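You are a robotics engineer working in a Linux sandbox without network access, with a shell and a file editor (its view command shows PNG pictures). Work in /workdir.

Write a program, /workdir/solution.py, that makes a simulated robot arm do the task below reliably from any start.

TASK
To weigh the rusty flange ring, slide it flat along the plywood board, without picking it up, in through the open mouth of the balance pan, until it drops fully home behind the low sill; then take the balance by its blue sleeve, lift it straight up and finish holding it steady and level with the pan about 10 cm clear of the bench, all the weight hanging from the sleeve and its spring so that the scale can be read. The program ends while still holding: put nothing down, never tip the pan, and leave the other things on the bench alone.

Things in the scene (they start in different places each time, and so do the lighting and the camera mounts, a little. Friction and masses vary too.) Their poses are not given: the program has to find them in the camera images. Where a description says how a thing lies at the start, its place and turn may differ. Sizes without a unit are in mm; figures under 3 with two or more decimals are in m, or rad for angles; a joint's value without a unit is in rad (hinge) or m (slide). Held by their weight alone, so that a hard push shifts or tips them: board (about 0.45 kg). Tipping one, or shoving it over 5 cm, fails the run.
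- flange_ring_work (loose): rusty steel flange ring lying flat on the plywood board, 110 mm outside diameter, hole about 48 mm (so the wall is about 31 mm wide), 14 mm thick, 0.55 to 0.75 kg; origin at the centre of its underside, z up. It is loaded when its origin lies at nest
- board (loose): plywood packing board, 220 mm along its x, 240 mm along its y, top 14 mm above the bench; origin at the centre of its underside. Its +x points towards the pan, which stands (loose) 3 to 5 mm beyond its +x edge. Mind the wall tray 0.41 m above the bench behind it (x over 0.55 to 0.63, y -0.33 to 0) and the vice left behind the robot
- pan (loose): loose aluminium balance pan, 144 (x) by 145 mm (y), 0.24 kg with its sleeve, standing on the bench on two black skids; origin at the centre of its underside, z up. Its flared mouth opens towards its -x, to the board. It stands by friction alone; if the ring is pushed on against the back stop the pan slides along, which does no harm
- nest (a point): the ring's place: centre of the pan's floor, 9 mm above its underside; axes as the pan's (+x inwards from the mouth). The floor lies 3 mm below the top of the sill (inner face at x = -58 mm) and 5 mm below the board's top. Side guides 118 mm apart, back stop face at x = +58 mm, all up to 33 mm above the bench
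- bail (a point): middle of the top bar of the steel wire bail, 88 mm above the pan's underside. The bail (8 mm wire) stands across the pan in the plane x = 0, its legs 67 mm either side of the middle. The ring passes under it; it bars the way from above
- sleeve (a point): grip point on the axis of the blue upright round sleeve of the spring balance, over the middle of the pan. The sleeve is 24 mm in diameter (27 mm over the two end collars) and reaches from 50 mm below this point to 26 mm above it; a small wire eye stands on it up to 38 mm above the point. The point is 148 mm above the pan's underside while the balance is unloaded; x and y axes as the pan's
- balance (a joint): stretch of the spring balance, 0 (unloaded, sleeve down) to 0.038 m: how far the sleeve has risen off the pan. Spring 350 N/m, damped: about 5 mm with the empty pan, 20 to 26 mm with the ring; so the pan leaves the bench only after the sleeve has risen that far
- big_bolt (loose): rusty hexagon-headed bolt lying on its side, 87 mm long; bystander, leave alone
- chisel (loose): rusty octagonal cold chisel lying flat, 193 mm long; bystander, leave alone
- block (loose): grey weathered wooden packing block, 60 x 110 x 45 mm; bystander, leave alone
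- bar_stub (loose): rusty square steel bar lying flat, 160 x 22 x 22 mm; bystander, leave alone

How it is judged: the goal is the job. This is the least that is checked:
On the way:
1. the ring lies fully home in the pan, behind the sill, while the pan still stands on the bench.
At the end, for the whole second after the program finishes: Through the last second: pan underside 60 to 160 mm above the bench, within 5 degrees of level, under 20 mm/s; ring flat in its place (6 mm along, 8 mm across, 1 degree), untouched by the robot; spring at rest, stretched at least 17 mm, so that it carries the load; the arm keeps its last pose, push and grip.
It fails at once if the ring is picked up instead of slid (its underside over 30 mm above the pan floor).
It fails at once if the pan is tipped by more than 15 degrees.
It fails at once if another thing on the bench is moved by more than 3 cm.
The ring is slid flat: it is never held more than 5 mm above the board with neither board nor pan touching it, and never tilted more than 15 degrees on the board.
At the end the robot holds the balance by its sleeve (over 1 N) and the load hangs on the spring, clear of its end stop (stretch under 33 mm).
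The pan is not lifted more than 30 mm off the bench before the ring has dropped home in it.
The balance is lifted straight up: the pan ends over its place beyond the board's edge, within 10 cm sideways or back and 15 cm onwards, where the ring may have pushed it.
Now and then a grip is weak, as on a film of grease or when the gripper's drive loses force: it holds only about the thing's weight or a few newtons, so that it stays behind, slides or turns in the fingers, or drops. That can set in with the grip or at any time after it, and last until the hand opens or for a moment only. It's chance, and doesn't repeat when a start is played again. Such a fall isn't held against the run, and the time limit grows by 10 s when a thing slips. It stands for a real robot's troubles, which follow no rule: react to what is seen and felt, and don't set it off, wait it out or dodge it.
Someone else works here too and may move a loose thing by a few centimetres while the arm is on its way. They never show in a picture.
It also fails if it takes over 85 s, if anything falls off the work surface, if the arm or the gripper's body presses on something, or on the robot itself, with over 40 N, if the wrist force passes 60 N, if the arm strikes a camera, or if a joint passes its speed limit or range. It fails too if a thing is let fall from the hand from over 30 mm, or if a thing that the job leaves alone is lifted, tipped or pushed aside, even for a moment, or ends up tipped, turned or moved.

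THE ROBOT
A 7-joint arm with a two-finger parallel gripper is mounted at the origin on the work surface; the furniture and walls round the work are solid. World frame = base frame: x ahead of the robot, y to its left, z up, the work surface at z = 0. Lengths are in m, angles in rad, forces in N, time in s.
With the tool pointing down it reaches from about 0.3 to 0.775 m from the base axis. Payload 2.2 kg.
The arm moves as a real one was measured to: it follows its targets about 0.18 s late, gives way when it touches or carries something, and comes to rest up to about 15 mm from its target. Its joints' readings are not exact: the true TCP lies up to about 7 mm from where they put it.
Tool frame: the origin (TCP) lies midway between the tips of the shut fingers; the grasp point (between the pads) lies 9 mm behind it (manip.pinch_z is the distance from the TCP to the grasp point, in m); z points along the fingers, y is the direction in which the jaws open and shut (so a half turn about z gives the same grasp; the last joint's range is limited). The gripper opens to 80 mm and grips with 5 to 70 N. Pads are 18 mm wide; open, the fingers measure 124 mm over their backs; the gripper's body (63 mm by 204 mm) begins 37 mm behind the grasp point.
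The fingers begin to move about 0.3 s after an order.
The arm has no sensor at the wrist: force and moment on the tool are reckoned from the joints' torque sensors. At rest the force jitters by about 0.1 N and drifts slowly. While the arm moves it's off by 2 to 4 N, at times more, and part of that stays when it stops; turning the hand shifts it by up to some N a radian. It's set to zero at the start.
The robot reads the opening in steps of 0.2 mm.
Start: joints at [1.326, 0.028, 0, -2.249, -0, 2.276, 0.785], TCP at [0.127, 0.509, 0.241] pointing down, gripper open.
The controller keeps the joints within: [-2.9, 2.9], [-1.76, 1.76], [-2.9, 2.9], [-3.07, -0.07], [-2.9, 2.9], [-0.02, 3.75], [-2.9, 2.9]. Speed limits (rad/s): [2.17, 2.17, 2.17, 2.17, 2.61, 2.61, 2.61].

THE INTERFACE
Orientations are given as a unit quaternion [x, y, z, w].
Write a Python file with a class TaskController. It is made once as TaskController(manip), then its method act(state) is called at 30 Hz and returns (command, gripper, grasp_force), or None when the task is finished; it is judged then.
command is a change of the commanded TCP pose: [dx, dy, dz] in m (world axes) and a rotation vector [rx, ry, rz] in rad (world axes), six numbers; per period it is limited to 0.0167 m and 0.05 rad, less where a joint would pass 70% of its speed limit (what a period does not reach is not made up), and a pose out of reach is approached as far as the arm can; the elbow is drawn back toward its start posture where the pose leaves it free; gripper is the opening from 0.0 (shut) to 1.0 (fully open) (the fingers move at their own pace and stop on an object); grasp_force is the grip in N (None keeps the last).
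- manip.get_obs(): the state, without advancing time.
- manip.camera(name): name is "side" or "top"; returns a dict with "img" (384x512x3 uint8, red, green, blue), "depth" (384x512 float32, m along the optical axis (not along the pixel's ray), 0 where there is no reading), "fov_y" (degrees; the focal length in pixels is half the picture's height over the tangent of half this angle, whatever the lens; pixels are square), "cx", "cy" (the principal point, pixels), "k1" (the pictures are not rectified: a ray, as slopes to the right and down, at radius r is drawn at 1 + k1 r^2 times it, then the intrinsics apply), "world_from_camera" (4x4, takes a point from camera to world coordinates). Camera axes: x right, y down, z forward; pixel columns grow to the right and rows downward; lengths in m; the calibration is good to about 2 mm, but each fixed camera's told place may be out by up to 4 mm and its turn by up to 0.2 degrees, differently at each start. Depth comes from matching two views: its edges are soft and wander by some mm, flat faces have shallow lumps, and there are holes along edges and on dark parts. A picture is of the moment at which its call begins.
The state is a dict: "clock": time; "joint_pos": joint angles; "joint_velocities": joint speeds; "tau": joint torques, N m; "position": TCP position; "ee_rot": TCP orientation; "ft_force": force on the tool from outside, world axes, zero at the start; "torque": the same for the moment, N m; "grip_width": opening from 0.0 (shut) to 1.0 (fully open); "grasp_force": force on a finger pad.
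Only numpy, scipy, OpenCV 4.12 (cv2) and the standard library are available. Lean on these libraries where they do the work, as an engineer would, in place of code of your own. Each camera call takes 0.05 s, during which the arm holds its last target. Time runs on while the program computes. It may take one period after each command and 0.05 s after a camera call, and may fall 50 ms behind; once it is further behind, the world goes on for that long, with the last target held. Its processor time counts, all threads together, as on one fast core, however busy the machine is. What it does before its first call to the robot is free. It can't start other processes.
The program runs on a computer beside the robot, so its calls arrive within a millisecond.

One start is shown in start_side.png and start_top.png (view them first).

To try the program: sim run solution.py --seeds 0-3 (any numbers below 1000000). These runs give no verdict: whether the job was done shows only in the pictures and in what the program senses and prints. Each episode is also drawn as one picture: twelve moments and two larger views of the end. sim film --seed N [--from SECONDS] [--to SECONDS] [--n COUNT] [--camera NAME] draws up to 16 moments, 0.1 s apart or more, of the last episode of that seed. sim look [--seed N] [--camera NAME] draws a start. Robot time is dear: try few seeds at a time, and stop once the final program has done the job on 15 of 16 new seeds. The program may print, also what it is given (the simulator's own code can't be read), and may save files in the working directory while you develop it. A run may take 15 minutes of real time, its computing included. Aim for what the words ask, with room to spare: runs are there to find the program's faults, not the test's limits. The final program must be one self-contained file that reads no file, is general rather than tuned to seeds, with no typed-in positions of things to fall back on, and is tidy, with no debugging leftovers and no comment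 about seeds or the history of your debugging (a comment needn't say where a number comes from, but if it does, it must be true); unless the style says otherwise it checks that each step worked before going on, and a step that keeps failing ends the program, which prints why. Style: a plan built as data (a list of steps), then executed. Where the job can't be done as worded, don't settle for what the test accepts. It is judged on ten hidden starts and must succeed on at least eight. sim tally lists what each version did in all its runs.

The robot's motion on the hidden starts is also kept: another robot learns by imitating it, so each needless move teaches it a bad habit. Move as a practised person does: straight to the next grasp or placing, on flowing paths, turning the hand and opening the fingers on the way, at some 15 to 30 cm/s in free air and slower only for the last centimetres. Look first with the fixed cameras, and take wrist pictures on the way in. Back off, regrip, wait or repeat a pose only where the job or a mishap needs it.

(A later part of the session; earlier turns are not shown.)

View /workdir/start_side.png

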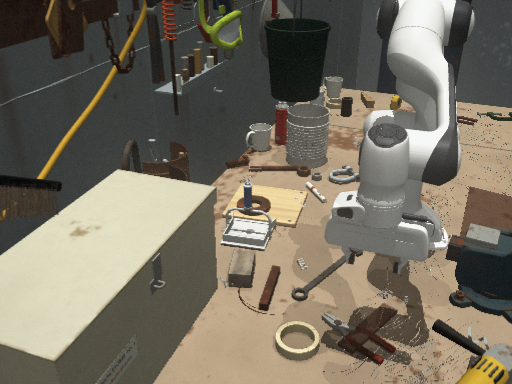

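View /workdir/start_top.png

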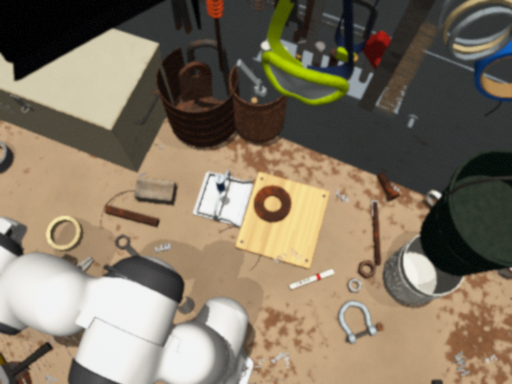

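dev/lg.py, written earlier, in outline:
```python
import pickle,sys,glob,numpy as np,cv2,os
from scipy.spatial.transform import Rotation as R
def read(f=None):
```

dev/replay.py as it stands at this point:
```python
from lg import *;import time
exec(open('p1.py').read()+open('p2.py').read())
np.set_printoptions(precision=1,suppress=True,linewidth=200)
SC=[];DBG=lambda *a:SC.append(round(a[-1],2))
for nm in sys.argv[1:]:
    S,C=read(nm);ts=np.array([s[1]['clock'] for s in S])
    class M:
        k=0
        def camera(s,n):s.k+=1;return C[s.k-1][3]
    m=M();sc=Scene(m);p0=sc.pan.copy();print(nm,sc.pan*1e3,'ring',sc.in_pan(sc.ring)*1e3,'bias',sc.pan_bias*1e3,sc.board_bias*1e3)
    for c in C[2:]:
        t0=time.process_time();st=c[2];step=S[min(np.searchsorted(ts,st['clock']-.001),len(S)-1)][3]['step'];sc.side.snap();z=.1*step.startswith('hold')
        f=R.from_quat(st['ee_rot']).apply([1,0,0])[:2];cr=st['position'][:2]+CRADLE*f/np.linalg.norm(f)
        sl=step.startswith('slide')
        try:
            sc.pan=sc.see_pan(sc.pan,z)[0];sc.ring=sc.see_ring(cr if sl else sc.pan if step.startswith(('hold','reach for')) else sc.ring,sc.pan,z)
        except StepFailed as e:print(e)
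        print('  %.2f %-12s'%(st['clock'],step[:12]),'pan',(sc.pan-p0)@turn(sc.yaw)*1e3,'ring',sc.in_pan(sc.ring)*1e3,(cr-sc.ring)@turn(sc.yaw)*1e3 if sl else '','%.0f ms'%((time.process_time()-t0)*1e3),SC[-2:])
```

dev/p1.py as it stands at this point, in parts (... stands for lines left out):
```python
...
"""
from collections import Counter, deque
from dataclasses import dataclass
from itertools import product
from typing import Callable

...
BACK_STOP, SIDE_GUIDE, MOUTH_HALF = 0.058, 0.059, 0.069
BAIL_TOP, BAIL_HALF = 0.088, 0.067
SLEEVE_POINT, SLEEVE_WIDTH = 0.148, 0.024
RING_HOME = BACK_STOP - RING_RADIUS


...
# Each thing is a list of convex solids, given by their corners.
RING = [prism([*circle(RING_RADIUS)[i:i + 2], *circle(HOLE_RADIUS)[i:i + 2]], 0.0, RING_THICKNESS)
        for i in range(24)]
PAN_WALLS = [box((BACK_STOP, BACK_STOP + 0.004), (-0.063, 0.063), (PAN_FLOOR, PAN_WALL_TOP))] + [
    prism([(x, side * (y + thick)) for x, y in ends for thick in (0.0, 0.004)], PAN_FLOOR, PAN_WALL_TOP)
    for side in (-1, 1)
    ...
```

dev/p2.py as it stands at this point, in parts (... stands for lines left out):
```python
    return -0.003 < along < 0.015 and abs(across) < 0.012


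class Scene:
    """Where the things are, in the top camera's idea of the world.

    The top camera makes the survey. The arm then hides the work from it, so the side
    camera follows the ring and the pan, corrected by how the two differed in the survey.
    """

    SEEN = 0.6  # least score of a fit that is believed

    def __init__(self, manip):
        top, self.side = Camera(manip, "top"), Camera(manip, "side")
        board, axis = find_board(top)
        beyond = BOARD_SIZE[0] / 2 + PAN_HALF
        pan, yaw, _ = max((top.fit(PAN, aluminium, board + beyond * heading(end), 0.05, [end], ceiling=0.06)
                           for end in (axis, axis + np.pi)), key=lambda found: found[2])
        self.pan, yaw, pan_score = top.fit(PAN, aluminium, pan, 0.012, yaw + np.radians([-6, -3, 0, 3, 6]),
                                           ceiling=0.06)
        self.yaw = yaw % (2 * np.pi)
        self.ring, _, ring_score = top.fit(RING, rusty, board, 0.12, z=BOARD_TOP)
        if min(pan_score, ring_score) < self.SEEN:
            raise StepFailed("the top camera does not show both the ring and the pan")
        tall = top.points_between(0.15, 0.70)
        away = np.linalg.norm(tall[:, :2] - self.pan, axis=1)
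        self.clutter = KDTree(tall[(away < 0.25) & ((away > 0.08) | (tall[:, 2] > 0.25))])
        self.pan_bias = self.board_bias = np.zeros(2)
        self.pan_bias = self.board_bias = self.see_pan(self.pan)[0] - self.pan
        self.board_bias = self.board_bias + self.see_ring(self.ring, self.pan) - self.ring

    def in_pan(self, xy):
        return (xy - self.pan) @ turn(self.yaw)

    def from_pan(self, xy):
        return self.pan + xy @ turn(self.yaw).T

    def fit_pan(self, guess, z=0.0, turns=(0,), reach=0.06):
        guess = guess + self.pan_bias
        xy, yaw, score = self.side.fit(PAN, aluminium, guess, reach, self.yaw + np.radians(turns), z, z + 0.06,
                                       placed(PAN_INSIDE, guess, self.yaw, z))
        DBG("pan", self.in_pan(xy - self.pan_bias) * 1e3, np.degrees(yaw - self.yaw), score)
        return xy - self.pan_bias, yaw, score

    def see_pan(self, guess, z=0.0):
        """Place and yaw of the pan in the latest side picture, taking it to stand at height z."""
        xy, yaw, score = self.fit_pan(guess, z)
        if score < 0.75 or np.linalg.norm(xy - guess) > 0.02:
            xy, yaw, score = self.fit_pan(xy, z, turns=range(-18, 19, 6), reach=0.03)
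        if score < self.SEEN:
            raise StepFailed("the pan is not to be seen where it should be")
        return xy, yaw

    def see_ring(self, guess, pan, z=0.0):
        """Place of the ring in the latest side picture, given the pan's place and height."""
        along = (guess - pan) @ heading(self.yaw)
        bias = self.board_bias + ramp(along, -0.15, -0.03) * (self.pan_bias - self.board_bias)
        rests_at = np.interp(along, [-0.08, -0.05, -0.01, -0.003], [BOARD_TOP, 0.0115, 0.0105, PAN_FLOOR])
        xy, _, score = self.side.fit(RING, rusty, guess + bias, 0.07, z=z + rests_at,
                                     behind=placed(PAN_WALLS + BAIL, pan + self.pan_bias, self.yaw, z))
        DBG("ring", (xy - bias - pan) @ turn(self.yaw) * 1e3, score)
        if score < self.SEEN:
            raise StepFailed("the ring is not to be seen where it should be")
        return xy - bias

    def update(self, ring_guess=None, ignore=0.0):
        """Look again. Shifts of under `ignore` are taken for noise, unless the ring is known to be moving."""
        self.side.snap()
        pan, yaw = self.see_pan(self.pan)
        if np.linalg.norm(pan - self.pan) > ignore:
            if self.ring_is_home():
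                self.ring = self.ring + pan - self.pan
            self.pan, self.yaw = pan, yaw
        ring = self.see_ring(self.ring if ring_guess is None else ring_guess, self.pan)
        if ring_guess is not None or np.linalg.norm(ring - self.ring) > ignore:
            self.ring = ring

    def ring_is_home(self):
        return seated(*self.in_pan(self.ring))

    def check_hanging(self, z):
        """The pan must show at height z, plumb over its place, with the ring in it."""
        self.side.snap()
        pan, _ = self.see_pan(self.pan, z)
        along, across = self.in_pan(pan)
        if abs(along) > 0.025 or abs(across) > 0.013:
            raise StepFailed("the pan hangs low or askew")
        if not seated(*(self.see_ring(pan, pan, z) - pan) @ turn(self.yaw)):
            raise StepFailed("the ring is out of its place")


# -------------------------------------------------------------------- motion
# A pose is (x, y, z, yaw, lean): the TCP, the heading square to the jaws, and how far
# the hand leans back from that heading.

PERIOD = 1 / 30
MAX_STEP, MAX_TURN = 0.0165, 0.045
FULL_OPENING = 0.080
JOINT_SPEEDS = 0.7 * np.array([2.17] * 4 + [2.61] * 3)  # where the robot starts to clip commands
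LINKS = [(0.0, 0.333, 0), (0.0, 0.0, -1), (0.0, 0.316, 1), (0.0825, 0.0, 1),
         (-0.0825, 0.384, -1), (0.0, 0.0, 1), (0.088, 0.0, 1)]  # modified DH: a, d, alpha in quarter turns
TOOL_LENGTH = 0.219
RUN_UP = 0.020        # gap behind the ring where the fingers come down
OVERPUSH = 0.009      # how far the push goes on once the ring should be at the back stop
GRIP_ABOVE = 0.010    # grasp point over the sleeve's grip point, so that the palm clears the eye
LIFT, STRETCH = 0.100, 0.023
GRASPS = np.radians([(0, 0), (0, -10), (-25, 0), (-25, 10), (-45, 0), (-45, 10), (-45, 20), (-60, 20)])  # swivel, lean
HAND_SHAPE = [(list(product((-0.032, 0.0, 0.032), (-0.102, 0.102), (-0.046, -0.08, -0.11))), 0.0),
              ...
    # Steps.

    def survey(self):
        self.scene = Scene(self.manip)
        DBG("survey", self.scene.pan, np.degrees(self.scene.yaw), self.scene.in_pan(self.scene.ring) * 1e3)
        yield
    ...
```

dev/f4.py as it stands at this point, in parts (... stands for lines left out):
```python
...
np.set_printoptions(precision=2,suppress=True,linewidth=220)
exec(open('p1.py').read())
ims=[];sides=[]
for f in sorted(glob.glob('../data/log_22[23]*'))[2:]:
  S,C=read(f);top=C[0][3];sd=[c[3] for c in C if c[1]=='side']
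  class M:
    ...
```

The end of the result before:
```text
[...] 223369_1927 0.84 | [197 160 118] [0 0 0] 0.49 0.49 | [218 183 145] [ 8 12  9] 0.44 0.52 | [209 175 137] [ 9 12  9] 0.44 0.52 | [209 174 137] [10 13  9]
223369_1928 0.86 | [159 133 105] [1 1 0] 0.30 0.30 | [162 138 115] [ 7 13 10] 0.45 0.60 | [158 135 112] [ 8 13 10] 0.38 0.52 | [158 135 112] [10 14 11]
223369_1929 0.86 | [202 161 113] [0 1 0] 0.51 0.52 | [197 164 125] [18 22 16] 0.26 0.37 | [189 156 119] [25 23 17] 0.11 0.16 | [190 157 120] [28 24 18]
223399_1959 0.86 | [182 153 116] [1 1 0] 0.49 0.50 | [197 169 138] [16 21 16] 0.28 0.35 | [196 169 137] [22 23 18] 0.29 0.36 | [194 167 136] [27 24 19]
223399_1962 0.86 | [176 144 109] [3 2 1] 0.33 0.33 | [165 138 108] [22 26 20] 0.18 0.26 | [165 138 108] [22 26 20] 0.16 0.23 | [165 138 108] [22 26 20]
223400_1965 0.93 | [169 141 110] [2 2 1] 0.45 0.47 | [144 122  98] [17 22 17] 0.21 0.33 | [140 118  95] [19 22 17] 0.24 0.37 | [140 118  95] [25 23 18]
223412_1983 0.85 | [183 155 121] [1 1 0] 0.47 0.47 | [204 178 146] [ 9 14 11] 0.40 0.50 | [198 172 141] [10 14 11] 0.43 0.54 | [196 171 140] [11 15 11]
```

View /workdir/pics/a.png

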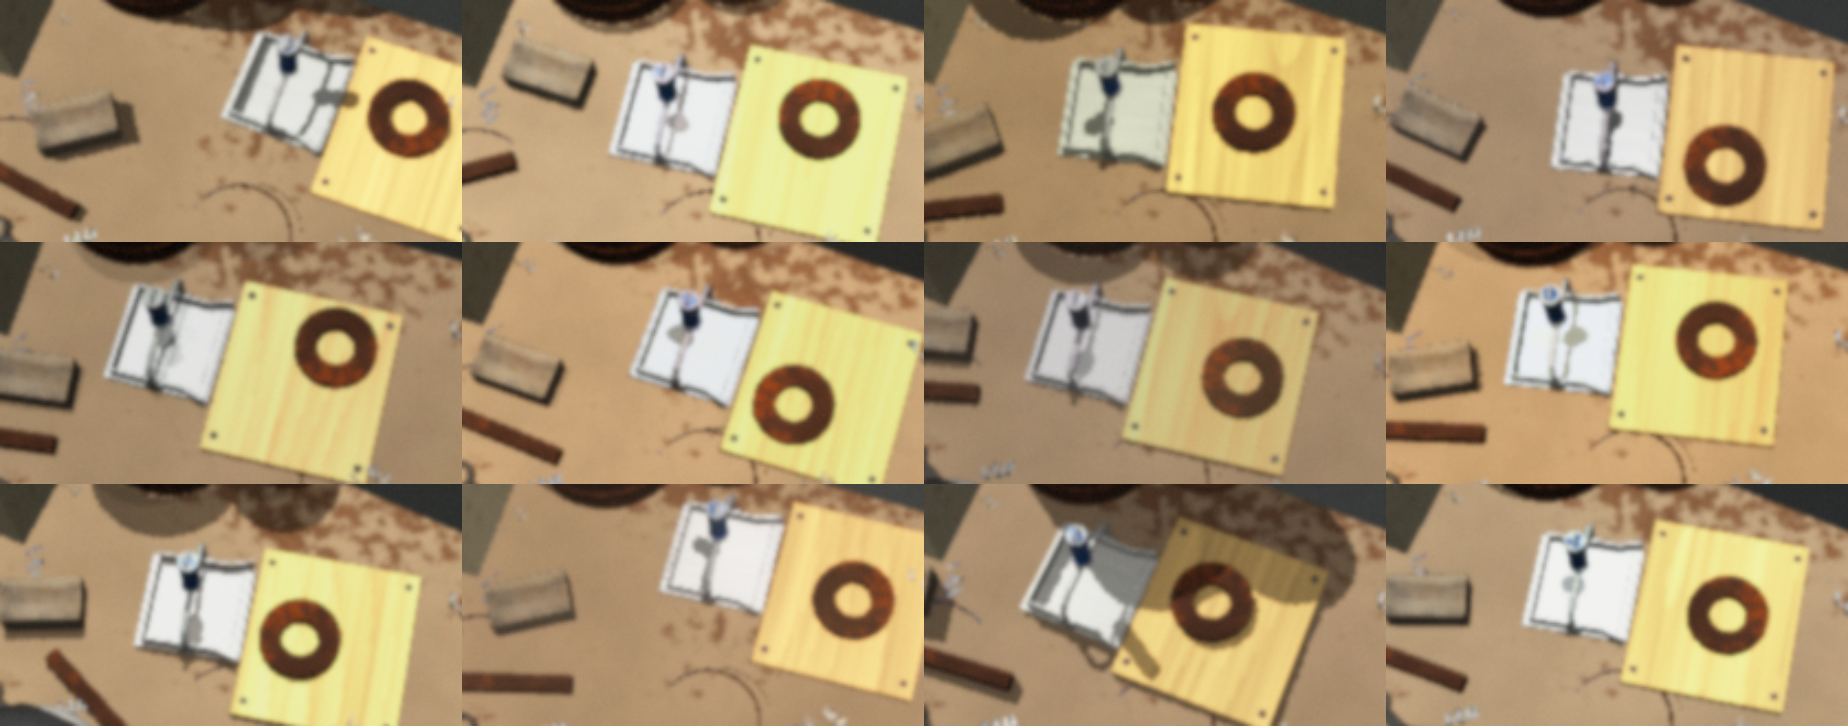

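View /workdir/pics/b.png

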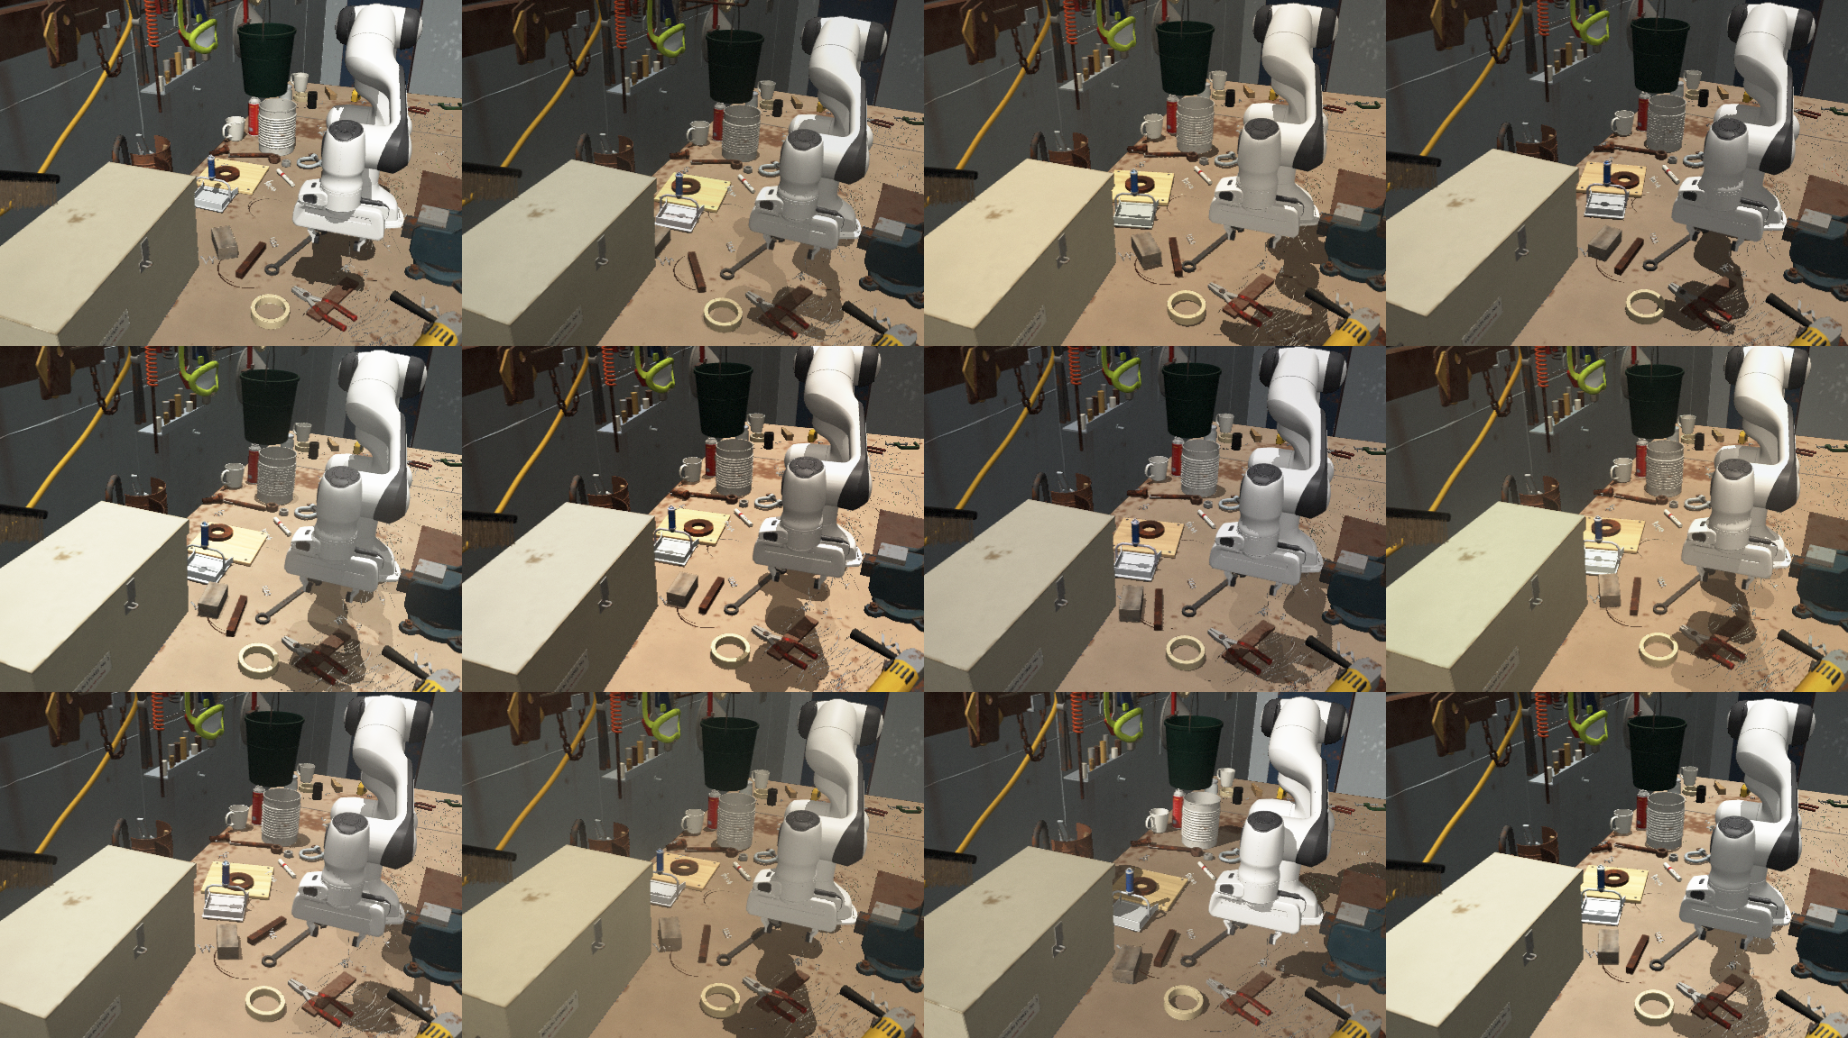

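```bash
cd /workdir/dev; python3 - <<'E'
def rep(a,b):
    global s
    assert a in s,a
    s=s.replace(a,b)
s=open('p1.py').read()
i=s.index("PAN_WALLS = ")
s=s[:i]+'''PAN = [box((-PAN_HALF, PAN_HALF), (-0.066, 0.066), (0.005, PAN_FLOOR)),
       box((BACK_STOP, BACK_STOP + 0.004), (-0.063, 0.063), (PAN_FLOOR, PAN_WALL_TOP))]
PAN += [prism([(x, side * (y + thick)) for x, y in ends for thick in (0.0, 0.004)], PAN_FLOOR, PAN_WALL_TOP)
        for side in (-1, 1)
        for ends in pairwise([(BACK_STOP, SIDE_GUIDE), (-0.035, SIDE_GUIDE), (-PAN_HALF, MOUTH_HALF)])]
PAN += [np.vstack([box((-0.0035, 0.0035), (side * y - 0.0035, side * y + 0.0035), (z - 0.0035, z + 0.0035))
                   for y, z in ends])
        for side in (-1, 1)
        for ends in pairwise([(BAIL_HALF, PAN_FLOOR), (BAIL_HALF, 0.062), (0.059, 0.080), (0.041, BAIL_TOP),
                              (0.0, BAIL_TOP)])]
SLEEVE = [prism(circle(0.0125), BAIL_TOP, SLEEVE_POINT + 0.028)]
HAND = [box((-0.042, 0.042), (-0.112, 0.112), (-0.125, -0.036)), prism(circle(0.10), -0.30, -0.11),
        box((-0.020, 0.020), (-0.055, 0.055), (-0.050, 0.005))]  # in the tool frame, with room to spare


# ---------------------------------------------------------------- perception

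# Evidence that a pixel shows a thing, from its log colour relative to the bench's.
def rusty(r, g, b):
    return r - 1.15 * g  # red and dark; a shadow is only dark


def plywood(r, g, b):
    return 2 * g - r - b


def bare_metal(r, g, b):
    return b - r


def peak(values):
    """Index of the maximum, to a fraction of a sample."""
    i = int(np.argmax(values))
    if not 0 < i < len(values) - 1:
        return float(i)
    before, at, after = values[i - 1:i + 2]
    return i + 0.5 * (after - before) / max(2 * at - before - after, 1e-9)


def grown(mask, pixels):
    disc = cv2.getStructuringElement(cv2.MORPH_ELLIPSE, (2 * pixels + 1,) * 2)
    return cv2.dilate(mask.astype(np.uint8), disc) > 0


def correlate(image, template):
    return cv2.matchTemplate(image.astype(np.float32), template.astype(np.float32), cv2.TM_CCORR)


class Camera:
    """A fixed camera: its latest picture, and the fitting of silhouettes to it."""

    def __init__(self, manip, name):
        self.manip, self.name = manip, name
        shot = manip.camera(name)
        rows, cols = shot["depth"].shape
        self.size = np.array([cols, rows])
        self.focal = rows / 2 / np.tan(np.radians(shot["fov_y"]) / 2)
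        self.centre, self.k1 = np.array([shot["cx"], shot["cy"]]), shot["k1"]
        self.axes, self.eye = shot["world_from_camera"][:3, :3], shot["world_from_camera"][:3, 3]
        drawn = (np.dstack(np.meshgrid(np.arange(cols), np.arange(rows))) - self.centre) / self.focal
        radii = np.linspace(0.0, 0.9, 200)
        stretch = 1 + self.k1 * radii ** 2
        slopes = drawn / np.interp(np.linalg.norm(drawn, axis=2), radii * stretch, stretch)[..., None]
        self.rays = slopes @ self.axes[:, :2].T + self.axes[:, 2]
        self.load(shot)

    def load(self, shot):
        self.img, self.depth = shot["img"], np.where(shot["depth"] > 0, shot["depth"], np.nan)
        sparse = np.s_[::3, ::3]
        self.bench_colour = np.median(self.img[sparse][np.abs(self.points(sparse)[..., 2]) < 0.010], axis=0)

    def snap(self):
        self.load(self.manip.camera(self.name))

    def points(self, area=np.s_[:, :]):
        return self.eye + self.rays[area] * self.depth[area][..., None]

    def colours(self, area=np.s_[:, :]):
        return np.moveaxis(np.log((self.img[area] + 4.0) / (self.bench_colour + 4.0)), 2, 0)

    def project(self, points):
        local = (points - self.eye) @ self.axes
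        slopes = local[:, :2] / local[:, 2:]
        return slopes * (1 + self.k1 * np.sum(slopes ** 2, axis=1, keepdims=True)) * self.focal + self.centre

    def range_to(self, corners):
        return np.linalg.norm(corners.mean(axis=0) - self.eye)

    def silhouette(self, solids, low, high):
        """How much of each pixel from `low` up to `high` the solids cover."""
        fine = 4
        canvas = np.zeros((high - low)[::-1] * fine, np.uint8)
        for corners in solids:
            spots = (self.project(corners) - low + 0.5) * fine - 0.5
            cv2.fillConvexPoly(canvas, cv2.convexHull(np.rint(spots * 16).astype(np.int32)), 255, shift=4)
        return cv2.resize(canvas, tuple(high - low), interpolation=cv2.INTER_AREA) / 255

    def match(self, solids, evidence, guess, reach, yaw=0.0, z=0.0, ceiling=0.04, hidden=(), beside=()):
        """Shift a thing's silhouette about `guess` to fit the picture; returns its place and the correlation.

        The thing stands at height z. Pixels are left out where the solids in `hidden` show, and where
        something other than the thing rises `ceiling` above z. The solids in `beside` do not look like
        the thing, and cover those of its parts that are further from the camera.
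        """
        parts = placed(solids, guess, yaw, z)
        corners = np.vstack(parts)
        outline = self.project(corners)
        search = max(int(reach * self.focal / self.range_to(corners)), 2)
        low = np.maximum(outline.min(axis=0).astype(int) - 5, search)
        high = np.minimum(outline.max(axis=0).astype(int) + 7, self.size - search)
        wide = low - search, high + search
        area = np.s_[wide[0][1]:wide[1][1], wide[0][0]:wide[1][0]]

        points = self.points(area)
        extent = np.linalg.norm(corners[:, :2] - guess, axis=1).max()
        other = (points[..., 2] > z + ceiling) & (np.linalg.norm(points[..., :2] - guess, axis=2) > extent)
        other = grown(other, 2) | (grown(other, 5) & np.isnan(points[..., 2]))
        clear = ~other & (self.silhouette(hidden, *wide) < 0.05)
        if not clear.any():
            return guess, 0.0
        signs = evidence(*self.colours(area))
        level = max(np.percentile(signs[clear], 95), 0.15)  # glare washes the colours out
        seen = ramp(signs / level, 0.35, 0.7) * ~(points[..., 2] < z - 0.06)

        shape = self.silhouette(parts, low, high)
        layers = [(clear, shape)]
        if beside:
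            lapped = self.silhouette(beside, *wide)
            nearer = [part for part in parts if self.range_to(part) < self.range_to(np.vstack(beside))]
            layers = [(clear * (1 - lapped), shape), (clear * lapped, self.silhouette(nearer, low, high))]
        window = grown(shape > 0.5, 4)
        count, s, ss = (correlate(clear * seen ** power, window) for power in (0, 1, 2))
        t, tt, st = (sum(correlate(weight * seen ** a, layer ** b) for weight, layer in layers)
                     for a, b in ((0, 1), (0, 2), (1, 1)))
        count = np.maximum(count, 1.0)
        score = (st - s * t / count) / np.sqrt(np.maximum((ss - s * s / count) * (tt - t * t / count), 100.0))
        score[t < 0.15 * shape.sum()] = 0.0

        row, col = np.unravel_index(np.argmax(score), score.shape)
        shift = np.array([peak(score[row]), peak(score[:, col])]) - search
        middle = corners.mean(axis=0)
        pixels_per_metre = (self.project(middle + 0.01 * np.eye(3)[:2]) - self.project(middle[None])) / 0.01
        return guess + np.linalg.solve(pixels_per_metre.T, shift), float(score[row, col])


def find_board(top):
    """Centre of the board and the direction of its x axis (either way round)."""
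    low_lying = ~(top.points()[..., 2] > BOARD_TOP + 0.03)
    signs = cv2.blur(plywood(*top.colours()), (3, 3)) * low_lying
    mask = (signs > 0.45 * np.percentile(signs, 98.5)).astype(np.uint8)
    mask = cv2.morphologyEx(mask, cv2.MORPH_OPEN, np.ones((3, 3), np.uint8))
    outlines, _ = cv2.findContours(mask, cv2.RETR_EXTERNAL, cv2.CHAIN_APPROX_NONE)
    for outline in sorted(outlines, key=cv2.contourArea, reverse=True)[:5]:
        rays = top.rays[outline[:, 0, 1], outline[:, 0, 0]]
        edge = top.eye[:2] + rays[:, :2] * (BOARD_TOP - top.eye[2]) / rays[:, 2:]
        corners = cv2.boxPoints(cv2.minAreaRect(edge.astype(np.float32))).astype(float)
        short, long = sorted(np.diff(corners[:3], axis=0), key=np.linalg.norm)
        DBG("board", np.linalg.norm([short, long], axis=1) * 1e3, np.percentile(signs, 98.5))
        if np.allclose(np.linalg.norm([short, long], axis=1), BOARD_SIZE, atol=0.02):
            return corners.mean(axis=0), np.arctan2(short[1], short[0])
    raise StepFailed("the board is not in sight")


def best_turn(match, yaws):
    """The place, yaw and score of the best of match(yaw), between the evenly spaced yaws."""
    yaw = np.interp(peak([match(yaw)[1] for yaw in yaws]), np.arange(len(yaws)), yaws)
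    place, score = match(yaw)
    return place, yaw, score
'''
rep("import product","import pairwise, product")
open('p1.py','w').write(s)

s=open('p2.py').read()
i=s.index("class Scene:");j=s.index("# -------------------------------------------------------------------- motion")
s=s[:i]+'''class Scene:
    """Where the things are, in the top camera's idea of the world.

    The top camera makes the survey. The arm then hides the work from it, so the side
    camera follows the ring and the pan, corrected by how the two differed in the survey.
    """

    SEEN = 0.55  # least correlation of a fit that is believed

    def __init__(self, manip, arm):
        self.arm = arm
        top, self.side = Camera(manip, "top"), Camera(manip, "side")
        board, axis = find_board(top)

        def match_pan(guess, reach, yaw):
            return top.match(PAN + SLEEVE, bare_metal, guess, reach, yaw)

        beyond = BOARD_SIZE[0] / 2 + PAN_HALF
        (pan, _), yaw = max(((match_pan(board + beyond * heading(end), 0.05, end), end % (2 * np.pi))
                             for end in (axis, axis + np.pi)), key=lambda found: found[0][1])
        self.pan, self.yaw, pan_score = best_turn(partial(match_pan, pan, 0.01), yaw + np.radians(range(-6, 7, 3)))
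        ring, _ = top.match(RING, rusty, board, 0.10, z=BOARD_TOP)
        self.ring, ring_score = top.match(RING, rusty, ring, 0.02, z=BOARD_TOP)
        DBG("top", pan_score, ring_score)
        if min(pan_score, ring_score) < self.SEEN:
            raise StepFailed("the top camera does not show both the ring and the pan")

        points = top.points().reshape(-1, 3)
        away, height = np.linalg.norm(points[:, :2] - self.pan, axis=1), points[:, 2]
        self.clutter = KDTree(points[(away < 0.25) & (height > np.where(away < 0.08, 0.25, 0.15))])

        self.pan_bias = self.board_bias = np.zeros(2)
        pan, _, ring = self.look(self.ring, may_turn=False)
        self.pan_bias, self.board_bias = pan - self.pan, ring - self.ring

    def in_pan(self, xy):
        return (xy - self.pan) @ turn(self.yaw)

    def from_pan(self, xy):
        return self.pan + xy @ turn(self.yaw).T

    def look(self, ring, z=0.0, may_turn=True):
        """Pan's place, pan's yaw and ring's place in the latest side picture, with the pan at height z."""
        along = self.in_pan(ring)[0]
        ring_bias = self.board_bias + ramp(along, -0.15, -0.03) * (self.pan_bias - self.board_bias)
        ring_z = z + np.interp(along, [-0.08, -0.05, -0.01, -0.003], [BOARD_TOP, 0.0115, 0.0105, PAN_FLOOR])
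        balance = PAN + placed(SLEEVE, (0, 0), z=STRETCH * (z > 0))
        hand = [self.arm.turn.apply(part) + self.arm.place + [*self.pan_bias, 0] for part in HAND]

        def match_ring(reach):
            parts = placed(balance, pan, yaw, z)[1:]  # all but the floor
            ring_range = self.side.range_to(np.array([[*ring, ring_z]]))
            nearer = [part for part in parts if self.side.range_to(part) < ring_range + 0.02]
            return self.side.match(RING, rusty, ring, reach, z=ring_z, hidden=nearer)

        def match_pan(reach, yaw):
            return self.side.match(balance, bare_metal, pan, reach, yaw, z, ceiling=0.03, hidden=hand,
                                   beside=placed(RING, ring, z=ring_z))

        pan, yaw, ring = self.pan + self.pan_bias, self.yaw, ring + ring_bias
        ring, _ = match_ring(0.07)
        pan, pan_score = match_pan(0.07, yaw)
        if may_turn and np.linalg.norm(pan - self.pan_bias - self.pan) > 0.02:
            pan, yaw, _ = best_turn(partial(match_pan, 0.03), yaw + np.radians(range(-18, 19, 6)))
        ring, ring_score = match_ring(0.03)
        pan, pan_score = match_pan(0.02, yaw)
        pan, ring = pan - self.pan_bias, ring - ring_bias
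        DBG("look pan", self.in_pan(pan) * 1e3, np.degrees(yaw - self.yaw), "ring", (ring - pan) @ turn(yaw) * 1e3, pan_score, ring_score)
        for name, score in (("pan", pan_score), ("ring", ring_score)):
            if score < self.SEEN:
                raise StepFailed(f"the {name} is not to be seen where it should be")
        return pan, yaw, ring

    def update(self, ring_guess=None, ignore=0.0):
        """Look again. Shifts of under `ignore` are taken for noise, unless the ring is known to be moving."""
        self.side.snap()
        pan, yaw, ring = self.look(self.ring if ring_guess is None else ring_guess)
        if np.linalg.norm(pan - self.pan) > ignore:
            self.pan, self.yaw = pan, yaw
        if ring_guess is not None or np.linalg.norm(ring - self.ring) > ignore:
            self.ring = ring

    def ring_is_home(self):
        return seated(*self.in_pan(self.ring))

    def check_hanging(self, z):
        """The pan must show at height z, plumb over its place, with the ring in it."""
        self.side.snap()
        pan, yaw, ring = self.look(self.ring, z)
        along, across = self.in_pan(pan)
        if abs(along) > 0.025 or abs(across) > 0.013:
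            raise StepFailed("the pan hangs low or askew")
        if not seated(*(ring - pan) @ turn(yaw)):
            raise StepFailed("the ring is out of its place")


'''+s[j:]
rep("Scene(self.manip)","Scene(self.manip, self.arm)")
rep("LIFT, STRETCH = 0.100, 0.023","LIFT = 0.100")
open('p2.py','w').write(s)
s=open('p1.py').read()
rep("RING_HOME =","STRETCH = 0.023  # of the spring, with the ring in the pan\nRING_HOME =")
rep("from itertools","from functools import partial\nfrom itertools")
open('p1.py','w').write(s)
E
cat > replay.py <<'E'
from lg import *;import time
exec(open('p1.py').read()+open('p2.py').read())
np.set_printoptions(precision=1,suppress=True,linewidth=200)
SC={}
def DBG(*a):SC[a[0]]=a
class A:
    def set(s,st):s.place=st['position'];s.turn=R.from_quat(st['ee_rot'])
for nm in sys.argv[1:] or sorted(glob.glob('../data/log_22[23]*'))[1:]:
    S,C=read(nm);ts=np.array([s[1]['clock'] for s in S])
    class M:
        k=0
        def camera(s,n):s.k+=1;return C[s.k-1][3]
    m=M();arm=A();arm.set(C[0][2]);t0=time.process_time();sc=Scene(m,arm);p0=sc.pan.copy();y0=sc.yaw
    print(nm[-15:],sc.pan*1e3,'%.1f'%np.degrees(y0),'ring',sc.in_pan(sc.ring)*1e3,'bias',sc.pan_bias*1e3,sc.board_bias*1e3,SC['board'][1],'%.2f top %.2f %.2f side %.2f %.2f'%(SC['board'][2],*SC['top'][1:],*SC['look pan'][-2:]),'%.0f ms'%((time.process_time()-t0)*1e3))
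    for c in C[2:]:
        t0=time.process_time();st=c[2];arm.set(st);step=S[max(0,np.searchsorted(ts,st['clock']-.001)-1)][3]['step'];sc.side.snap();z=.1*step.startswith('hold')
        if c[1]=='top' or step.startswith('survey'):continue
        f=R.from_quat(st['ee_rot']).apply([1,0,0])[:2];cr=st['position'][:2]+CRADLE*f/np.linalg.norm(f)
        sl=step.startswith('slide');e=''
        try:sc.pan,sc.yaw,sc.ring=sc.look(cr if sl else sc.ring,z)
        except StepFailed as x:e=x
        print('  %5.2f %-9s'%(st['clock'],step[:9]),'pan %5.1f %5.1f %4.1f'%(*(sc.pan-p0)@turn(y0)*1e3,np.degrees(sc.yaw-y0)),'ring %6.1f %5.1f'%tuple(sc.in_pan(sc.ring)*1e3),'off %5.1f %5.1f'%tuple((cr-sc.ring)@turn(sc.yaw)*1e3) if sl else ' '*15,'%.2f %.2f'%SC['look pan'][-2:],'%.0fms'%((time.process_time()-t0)*1e3),e)
E
OMP_NUM_THREADS=1 python3 replay.py
```

```text
222591_1514.pkl [479.9  77.4] 76.8 ring [-177.6   -4.4] bias [-7.1 12. ] [-4.8 16.9] [220.6 242. ] 0.22 top 0.97 0.80 side 0.92 0.90 141 ms
   2.45 reach beh pan   0.7  -0.1  0.0 ring -178.4  -4.1                 0.92 0.90 28ms 
   3.07 reach beh pan   0.5  -0.4  0.0 ring -179.2  -3.3                 0.93 0.92 29ms 
   3.52 reach beh pan   0.2  -0.0  0.0 ring -179.5  -3.5                 0.93 0.90 28ms 
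   3.87 reach beh pan   0.3  -0.0  0.0 ring -179.3  -3.2                 0.92 0.90 27ms 
   5.85 slide the pan  -0.0   0.2  0.0 ring -162.6  -4.2 off   0.7  -0.1 0.92 0.93 28ms 
   6.20 slide the pan   0.3   0.2  0.0 ring -137.6  -1.5 off   2.2  -0.5 0.93 0.90 27ms 
   6.58 slide the pan   0.9   0.3  0.0 ring -111.7   0.6 off   2.2  -1.0 0.91 0.93 27ms 
   6.97 slide the pan   1.2   0.3  0.0 ring  -81.7   1.5 off   0.6  -1.7 0.79 0.93 28ms 
   8.45 slide the pan   7.2  -0.2  0.0 ring    5.8  -0.6 off  -2.2  -0.8 0.92 0.88 27ms 
   9.30 reach for pan   8.6  -0.1  0.0 ring    5.9  -0.3                 0.90 0.89 28ms 
  13.08 hold it s pan   6.0  -4.1  0.0 ring    6.7   0.1                 0.80 0.89 31ms 
223116_1772.pkl [511.3 -40. ] 75.5 ring [-168.8  -18. ] bias [ 0.2 14.1] [ 4.4 20.6] [222.8 243.1] 0.26 top 0.97 0.80 side 0.90 0.90 121 ms
   2.88 reach beh pan   0.0   0.4  0.0 ring -169.3 -18.0                 0.90 0.92 27ms 
   3.50 reach beh pan  -0.1  -0.0  0.0 ring -170.4 -17.9                 0.90 0.90 27ms 
   3.95 reach beh pan   0.1   0.1  0.0 ring -170.6 -18.0                 0.90 0.91 27ms 
   4.30 reach beh pan  -0.1   0.0  0.0 ring -170.1 -18.0                 0.90 0.90 26ms 
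   6.18 slide the pan  -0.2  -0.3  0.0 ring -152.0 -13.8 off   0.9  -0.1 0.93 0.91 27ms 
   6.67 slide the pan   0.5  -0.6  0.0 ring -117.2  -5.5 off   1.4  -0.2 0.93 0.93 27ms 
   7.15 slide the pan   1.6   0.2  0.0 ring  -80.5  -1.0 off  -0.9  -1.2 0.77 0.90 27ms 
   8.67 slide the pan  10.7  -1.0  0.0 ring    5.3  -0.8 off  -5.2   0.1 0.93 0.87 28ms 
   9.55 reach for pan  11.5  -0.9  0.0 ring    6.2   0.3                 0.90 0.89 27ms 
  13.80 hold it s pan  25.0   4.0  0.0 ring    6.8   3.6                 0.76 0.87 28ms 
223116_1775.pkl [461.8  60.2] 82.0 ring [-191.1  -36. ] bias [6.1 5.6] [6.7 9.3] [222.5 243.5] 0.33 top 0.97 0.73 side 0.92 0.89 113 ms
   2.62 reach beh pan   0.8   0.1  0.0 ring -192.0 -36.0                 0.92 0.89 25ms 
   3.27 reach beh pan   0.1   0.2  0.0 ring -191.3 -35.3                 0.92 0.92 25ms 
   3.69 reach beh pan   0.0  -0.0  0.0 ring -192.2 -34.7                 0.92 0.95 26ms 
   4.04 reach beh pan   0.3  -0.2  0.0 ring -193.1 -34.6                 0.92 0.96 26ms 
   5.99 slide the pan   0.0   0.1  0.0 ring -173.8 -22.3 off  -0.4  -7.2 0.93 0.95 27ms 
   6.47 slide the pan   0.2   0.1  0.0 ring -142.2 -11.3 off   1.4  -9.4 0.94 0.95 26ms 
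   6.96 slide the pan   0.9   0.3  0.0 ring -109.8  -5.6 off   1.9  -8.8 0.92 0.93 26ms 
   7.44 slide the pan   2.0   0.8  0.0 ring  -74.4  -2.2 off   1.4  -9.0 0.75 0.89 26ms 
   9.06 slide the pan   5.4  -1.0  0.0 ring    4.8   3.1 off  -0.1 -10.8 0.94 0.87 27ms 
   9.91 reach for pan   6.8  -1.7  0.0 ring    5.3   1.8                 0.89 0.89 26ms 
  13.56 hold it s pan  15.2   0.7  0.0 ring    6.9   3.6                 0.85 0.88 27ms 
223117_1771.pkl [467.9  83.2] 89.1 ring [-180.4  -14. ] bias [ 2.  -8.3] [ 2.1 -7.7] [221.6 243.6] 0.32 top 0.98 0.78 side 0.94 0.92 106 ms
   2.52 reach beh pan  -0.3   0.1  0.0 ring -180.2 -14.2                 0.94 0.92 26ms 
   3.17 reach beh pan   0.3   0.2  0.0 ring -180.9 -14.2                 0.95 0.92 26ms 
   3.58 reach beh pan   0.1   0.4  0.0 ring -180.1 -14.1                 0.94 0.91 26ms 
   3.93 reach beh pan   0.1   0.5  0.0 ring -180.6 -14.1                 0.93 0.92 25ms 
   5.88 slide the pan   0.6   0.4  0.0 ring -156.5  -5.1 off  -7.2  -7.1 0.93 0.92 26ms 
   6.37 slide the pan  -0.1   0.3  0.0 ring -126.7  -2.5 off  -5.7  -6.8 0.95 0.91 26ms 
   6.85 slide the pan   1.7   0.7  0.0 ring  -93.1  -1.8 off  -6.1  -6.6 0.86 0.90 27ms 
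   7.33 slide the pan   1.9   1.0  0.0 ring  -58.2   0.4 off  -7.2  -7.3 0.68 0.86 26ms 
   8.72 slide the pan   2.8   0.0  0.0 ring    5.6   1.5 off  -8.1  -8.6 0.92 0.89 27ms 
   9.10 slide the pan   6.9   0.1  0.0 ring    5.3   0.2 off  -7.7  -7.3 0.91 0.88 26ms 
   9.95 reach for pan   9.3   0.5  0.0 ring    5.9   0.2                 0.89 0.90 27ms 
  13.97 hold it s pan  21.3   2.2  0.0 ring    7.7   3.2                 0.84 0.89 28ms 
223117_1773.pkl [454.5  40.3] 92.8 ring [-158.4   44.8] bias [ 0.6 -7.1] [ 0.4 -6.2] [220.8 242. ] 0.22 top 0.97 0.80 side 0.94 0.95 109 ms
   2.45 reach beh pan  -0.2  -0.0  0.0 ring -158.6  45.2                 0.93 0.95 28ms 
   3.07 reach beh pan  -0.1  -0.0  0.0 ring -158.0  46.2                 0.94 0.95 27ms 
   3.65 reach beh pan  -0.2   0.2  0.0 ring -159.7  46.6                 0.95 0.95 27ms 
   4.00 reach beh pan  -0.2  -0.0  0.0 ring -159.4  46.9                 0.95 0.94 27ms 
   5.98 slide the pan  -0.0   0.1  0.0 ring -145.7  40.5 off   2.1  -4.1 0.95 0.94 28ms 
   6.47 slide the pan   0.1   0.0  0.0 ring -120.2  20.0 off   1.5  -4.2 0.95 0.96 29ms 
   6.95 slide the pan   2.3   0.5  0.0 ring  -90.6   3.8 off   1.2  -3.3 0.86 0.94 28ms 
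   7.43 slide the pan   3.6   0.7  0.0 ring  -57.5  -0.8 off  -1.0  -3.6 0.69 0.87 28ms 
   8.55 slide the pan   3.4   0.9  0.0 ring    3.3  -2.1 off  -0.3  -3.0 0.93 0.90 28ms 
   9.00 slide the pan   7.4   1.4  0.0 ring    3.8  -1.9 off  -0.5  -3.1 0.93 0.89 27ms 
   9.85 reach for pan   9.1   1.1  0.0 ring    4.3  -1.5                 0.92 0.91 27ms 
  13.60 hold it s pan  19.5   3.8  0.0 ring    5.6  -0.1                 0.82 0.87 29ms 
223369_1926.pkl [485.2 115.4] 77.5 ring [-219.4  -43.8] bias [ 0.  -1.6] [2.4 1.3] [220.  242.8] 0.28 top 0.97 0.77 side 0.84 0.94 123 ms
   2.75 reach beh pan   0.2  -0.0  0.0 ring -219.2 -43.7                 0.92 0.94 31ms 
   3.40 reach beh pan   0.3  -0.0  0.0 ring -219.6 -42.7                 0.90 0.96 30ms 
   3.92 reach beh pan  -0.3  -0.1  0.0 ring -219.8 -41.9                 0.90 0.93 30ms 
   5.83 slide the pan   0.2   0.1  0.0 ring -201.8 -34.9 off   0.6  -4.1 0.90 0.93 30ms 
   6.32 slide the pan   0.1   0.1  0.0 ring -169.4 -24.1 off   0.7  -4.1 0.91 0.94 30ms 
   6.80 slide the pan   0.1   0.2  0.0 ring -134.2 -13.8 off   1.3  -4.3 0.92 0.93 31ms 
   7.28 slide the pan   1.5   0.5  0.0 ring -103.5  -6.6 off   1.5  -4.0 0.86 0.94 30ms 
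   8.83 slide the pan   8.1  -0.8  0.0 ring    4.2   1.5 off  -1.5  -3.1 0.93 0.91 30ms 
   9.72 reach for pan   8.5  -0.8  0.0 ring    4.7   1.9                 0.88 0.91 30ms 
  10.57 reach for pan   8.1  -1.1  0.0 ring    5.2   2.3                 0.89 0.91 30ms 
223369_1927.pkl [484.4  34. ] 77.8 ring [-153.3   42.5] bias [2.5 0.3] [4.4 2.7] [221.  242.2] 0.34 top 0.97 0.76 side 0.94 0.91 115 ms
   2.57 reach beh pan   0.1  -0.2  0.0 ring -152.9  42.8                 0.94 0.92 28ms 
   3.32 reach beh pan   0.2  -0.6  0.0 ring -154.1  43.8                 0.94 0.92 29ms 
   4.00 reach beh pan   0.6  -0.8  0.0 ring -156.2  43.7                 0.93 0.95 29ms 
   5.95 slide the pan  -0.1  -0.1  0.0 ring -140.3  40.0 off   0.5  -5.8 0.94 0.93 29ms 
   6.43 slide the pan   0.5  -0.2  0.0 ring -118.7  24.4 off   1.7  -9.1 0.93 0.95 30ms 
   6.92 slide the pan   2.0   0.2  0.0 ring  -88.0   6.3 off   2.2  -7.6 0.82 0.94 31ms 
   8.27 slide the pan  10.0  -0.3  0.0 ring    4.3   3.6 off  -0.3  -8.5 0.91 0.87 31ms 
   9.12 reach for pan  11.0  -0.4  0.0 ring    5.5   2.9                 0.88 0.89 36ms 
  12.80 hold it s pan  20.3   1.3  0.0 ring    6.9   5.2                 0.79 0.88 34ms 
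223369_1928.pkl [466.5 126.2] 86.8 ring [-214.8   -2.2] bias [-1.1  0.9] [-1.3  2.3] [223.  245.4] 0.23 top 0.98 0.83 side 0.93 0.93 112 ms
   2.67 reach beh pan   0.2   0.1  0.0 ring -214.9  -2.3                 0.93 0.93 27ms 
   3.32 reach beh pan   0.2  -0.0  0.0 ring -215.1  -1.9                 0.92 0.93 26ms 
   3.83 reach beh pan   0.3  -0.1  0.0 ring -215.7  -1.8                 0.92 0.93 25ms 
   5.75 slide the pan   0.2  -0.1  0.0 ring -199.2  -0.5 off  -0.7  -2.1 0.92 0.94 27ms 
   6.23 slide the pan   0.2   0.0  0.0 ring -163.6   0.6 off  -0.9  -3.0 0.94 0.95 27ms 
   6.72 slide the pan   0.2   0.1  0.0 ring -127.5   1.0 off   0.3  -3.4 0.94 0.94 26ms 
   7.20 slide the pan   1.9   0.3  0.0 ring  -94.9  -0.3 off  -0.2  -2.6 0.85 0.93 26ms 
   8.65 slide the pan   6.1  -1.4  0.0 ring    4.9   4.5 off  -1.7  -4.8 0.92 0.90 27ms 
   9.50 reach for pan   6.8  -1.7  0.0 ring    5.0   4.0                 0.90 0.91 28ms 
  13.18 hold it s pan  12.9   1.7  0.0 ring    7.3   6.2                 0.87 0.88 30ms 
223369_1929.pkl [486.7 106.1] 87.4 ring [-207.5  -19.6] bias [  0.6 -12.7] [ -0.2 -12.9] [220.6 243.4] 0.32 top 0.97 0.76 side 0.94 0.93 112 ms
   2.83 reach beh pan   0.7  -0.3  0.0 ring -207.7 -18.7                 0.94 0.95 30ms 
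   3.45 reach beh pan  -0.4  -0.2  0.0 ring -207.5 -18.0                 0.96 0.96 28ms 
   3.97 reach beh pan  -0.3  -0.3  0.0 ring -207.2 -17.2                 0.94 0.93 28ms 
   5.88 slide the pan   0.6  -0.3  0.0 ring -190.2 -13.3 off  -0.4  -4.7 0.94 0.92 29ms 
   6.37 slide the pan  -0.0  -0.0  0.0 ring -154.1 -12.4 off  -0.7  -5.2 0.95 0.95 27ms 
   6.85 slide the pan   0.3   0.1  0.0 ring -119.9 -15.7 off  -0.5  -5.1 0.95 0.96 28ms 
   7.33 slide the pan   3.2   1.6  0.0 ring  -89.0 -18.2 off   0.0  -4.1 0.79 0.93 29ms 
   8.65 slide the pan   4.3  -1.8  0.0 ring    3.4   1.4 off  -1.4  -4.8 0.91 0.88 27ms 
   9.07 slide the pan   8.2  -1.8  0.0 ring    2.6   1.5 off  -1.1  -4.9 0.90 0.88 29ms 
  10.02 reach for pan  10.4  -1.2  0.0 ring    4.5   2.3                 0.91 0.88 27ms 
  10.87 reach for pan  10.4  -1.4  0.0 ring    4.8   3.4                 0.90 0.86 26ms 
  11.52 reach for pan  10.3  -1.5  0.0 ring    4.8   2.9                 0.91 0.87 29ms 
  12.37 reach for pan  10.3  -1.4  0.0 ring    5.2   1.8                 0.90 0.86 27ms 
  13.22 reach for pan  10.1  -1.4  0.0 ring    4.7   2.7                 0.89 0.86 27ms 
  14.07 reach for pan  10.2  -1.6  0.0 ring    5.3   2.1                 0.89 0.86 29ms 
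  14.98 reach for pan  10.6  -1.3  0.0 ring    4.6   1.7                 0.90 0.87 26ms 
  18.63 hold it s pan  19.0   1.7  0.0 ring    4.4   1.5                 0.85 0.89 29ms 
223399_1959.pkl [446.5  79.3] 91.0 ring [-146.7   26.1] bias [-3.8 12.9] [-1.1 16.7] [222.5 245.6] 0.31 top 0.97 0.76 side 0.92 0.91 107 ms
   2.52 reach beh pan  -0.6   0.1  0.0 ring -146.0  26.0                 0.93 0.91 26ms 
   3.24 reach beh pan  -0.6  -0.2  0.0 ring -146.6  27.2                 0.92 0.92 29ms 
   3.79 reach beh pan   0.1   0.1  0.0 ring -147.7  26.4                 0.92 0.94 26ms 
   5.71 slide the pan  -0.5   0.2  0.0 ring -130.3  21.1 off  -1.8  -0.3 0.93 0.94 27ms 
   6.19 slide the pan   0.4   0.0  0.0 ring -100.7   8.0 off  -2.8  -0.3 0.89 0.90 29ms 
   6.67 slide the pan   1.4   0.3  0.0 ring  -74.1  -0.5 off  -1.2   0.6 0.77 0.89 27ms 
   7.92 slide the pan   6.5  -1.0  0.0 ring    6.4  -4.4 off  -4.8   2.6 0.92 0.92 26ms 
   8.78 reach for pan   8.4  -1.3  0.0 ring    5.2  -3.9                 0.88 0.92 27ms 
  12.66 hold it s pan  13.5  -1.4  0.0 ring    6.2  -4.8                 0.84 0.91 29ms 
223399_1962.pkl [530.8  -2.1] 79.7 ring [-190.6   23.4] bias [-0.8  8. ] [-0.5  9. ] [219.7 240.9] 0.23 top 0.98 0.81 side 0.85 0.84 113 ms
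223400_1965.pkl [476.4 126.2] 75.2 ring [-164.3  -37.2] bias [15.1 -0.6] [15.6  0.1] [223.4 242.5] 0.26 top 0.98 0.85 side 0.93 0.93 109 ms
   2.58 reach beh pan  -0.0  -0.1  0.0 ring -164.0 -37.3                 0.94 0.93 27ms 
   3.19 reach beh pan  -0.1  -0.1  0.0 ring -164.1 -36.8                 0.93 0.93 28ms 
   3.71 reach beh pan  -0.3  -0.2  0.0 ring -164.0 -36.7                 0.93 0.92 27ms 
   5.66 slide the pan  -0.3   0.1  0.0 ring -148.7 -24.0 off   0.9  -4.6 0.93 0.93 27ms 
   6.51 slide the pan  -0.0  -0.1  0.0 ring -136.8 -14.8 off -52.7 -24.1 0.94 0.93 27ms 
   6.56 reach beh pan  -0.2  -0.0  0.0 ring -137.0 -15.3                 0.93 0.93 27ms 
   7.17 reach beh pan   0.1   0.1  0.0 ring -137.5 -15.6                 0.94 0.92 27ms 
   8.03 reach beh pan   0.0   0.2  0.0 ring -137.3 -15.8                 0.93 0.93 28ms 
223412_1983.pkl [477.6  82.4] 89.0 ring [-201.4    9.7] bias [ 1.5 -2.6] [ 3.9 -0.7] [221.4 245.3] 0.30 top 0.97 0.76 side 0.94 0.90 107 ms
   2.78 reach beh pan   0.6  -0.3  0.0 ring -201.9  10.2                 0.94 0.91 26ms 
   3.40 reach beh pan   0.2  -0.8  0.0 ring -201.5  11.0                 0.94 0.91 26ms 
   3.92 reach beh pan   0.7  -0.7  0.0 ring -203.0  11.3                 0.95 0.93 26ms 
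   5.87 slide the pan   0.8  -0.7  0.0 ring -181.6  11.7 off  -3.2  -3.1 0.94 0.91 26ms 
   6.35 slide the pan   0.7  -0.6  0.0 ring -147.2   8.6 off  -2.5  -4.1 0.93 0.92 27ms 
   6.83 slide the pan   0.7  -0.3  0.0 ring -113.6   3.4 off  -1.8  -4.0 0.93 0.95 27ms 
   7.32 slide the pan   2.8   0.6  0.0 ring  -79.1  -0.9 off  -3.0  -4.4 0.77 0.91 27ms 
   8.63 slide the pan   7.5  -1.3  0.0 ring    5.0   3.4 off  -5.4  -5.7 0.91 0.87 27ms 
   9.48 reach for pan   7.9  -1.2  0.0 ring    5.8   2.3                 0.90 0.88 26ms 
  13.43 hold it s pan  17.7  -0.1  0.0 ring    6.9   2.1                 0.83 0.88 27ms
```

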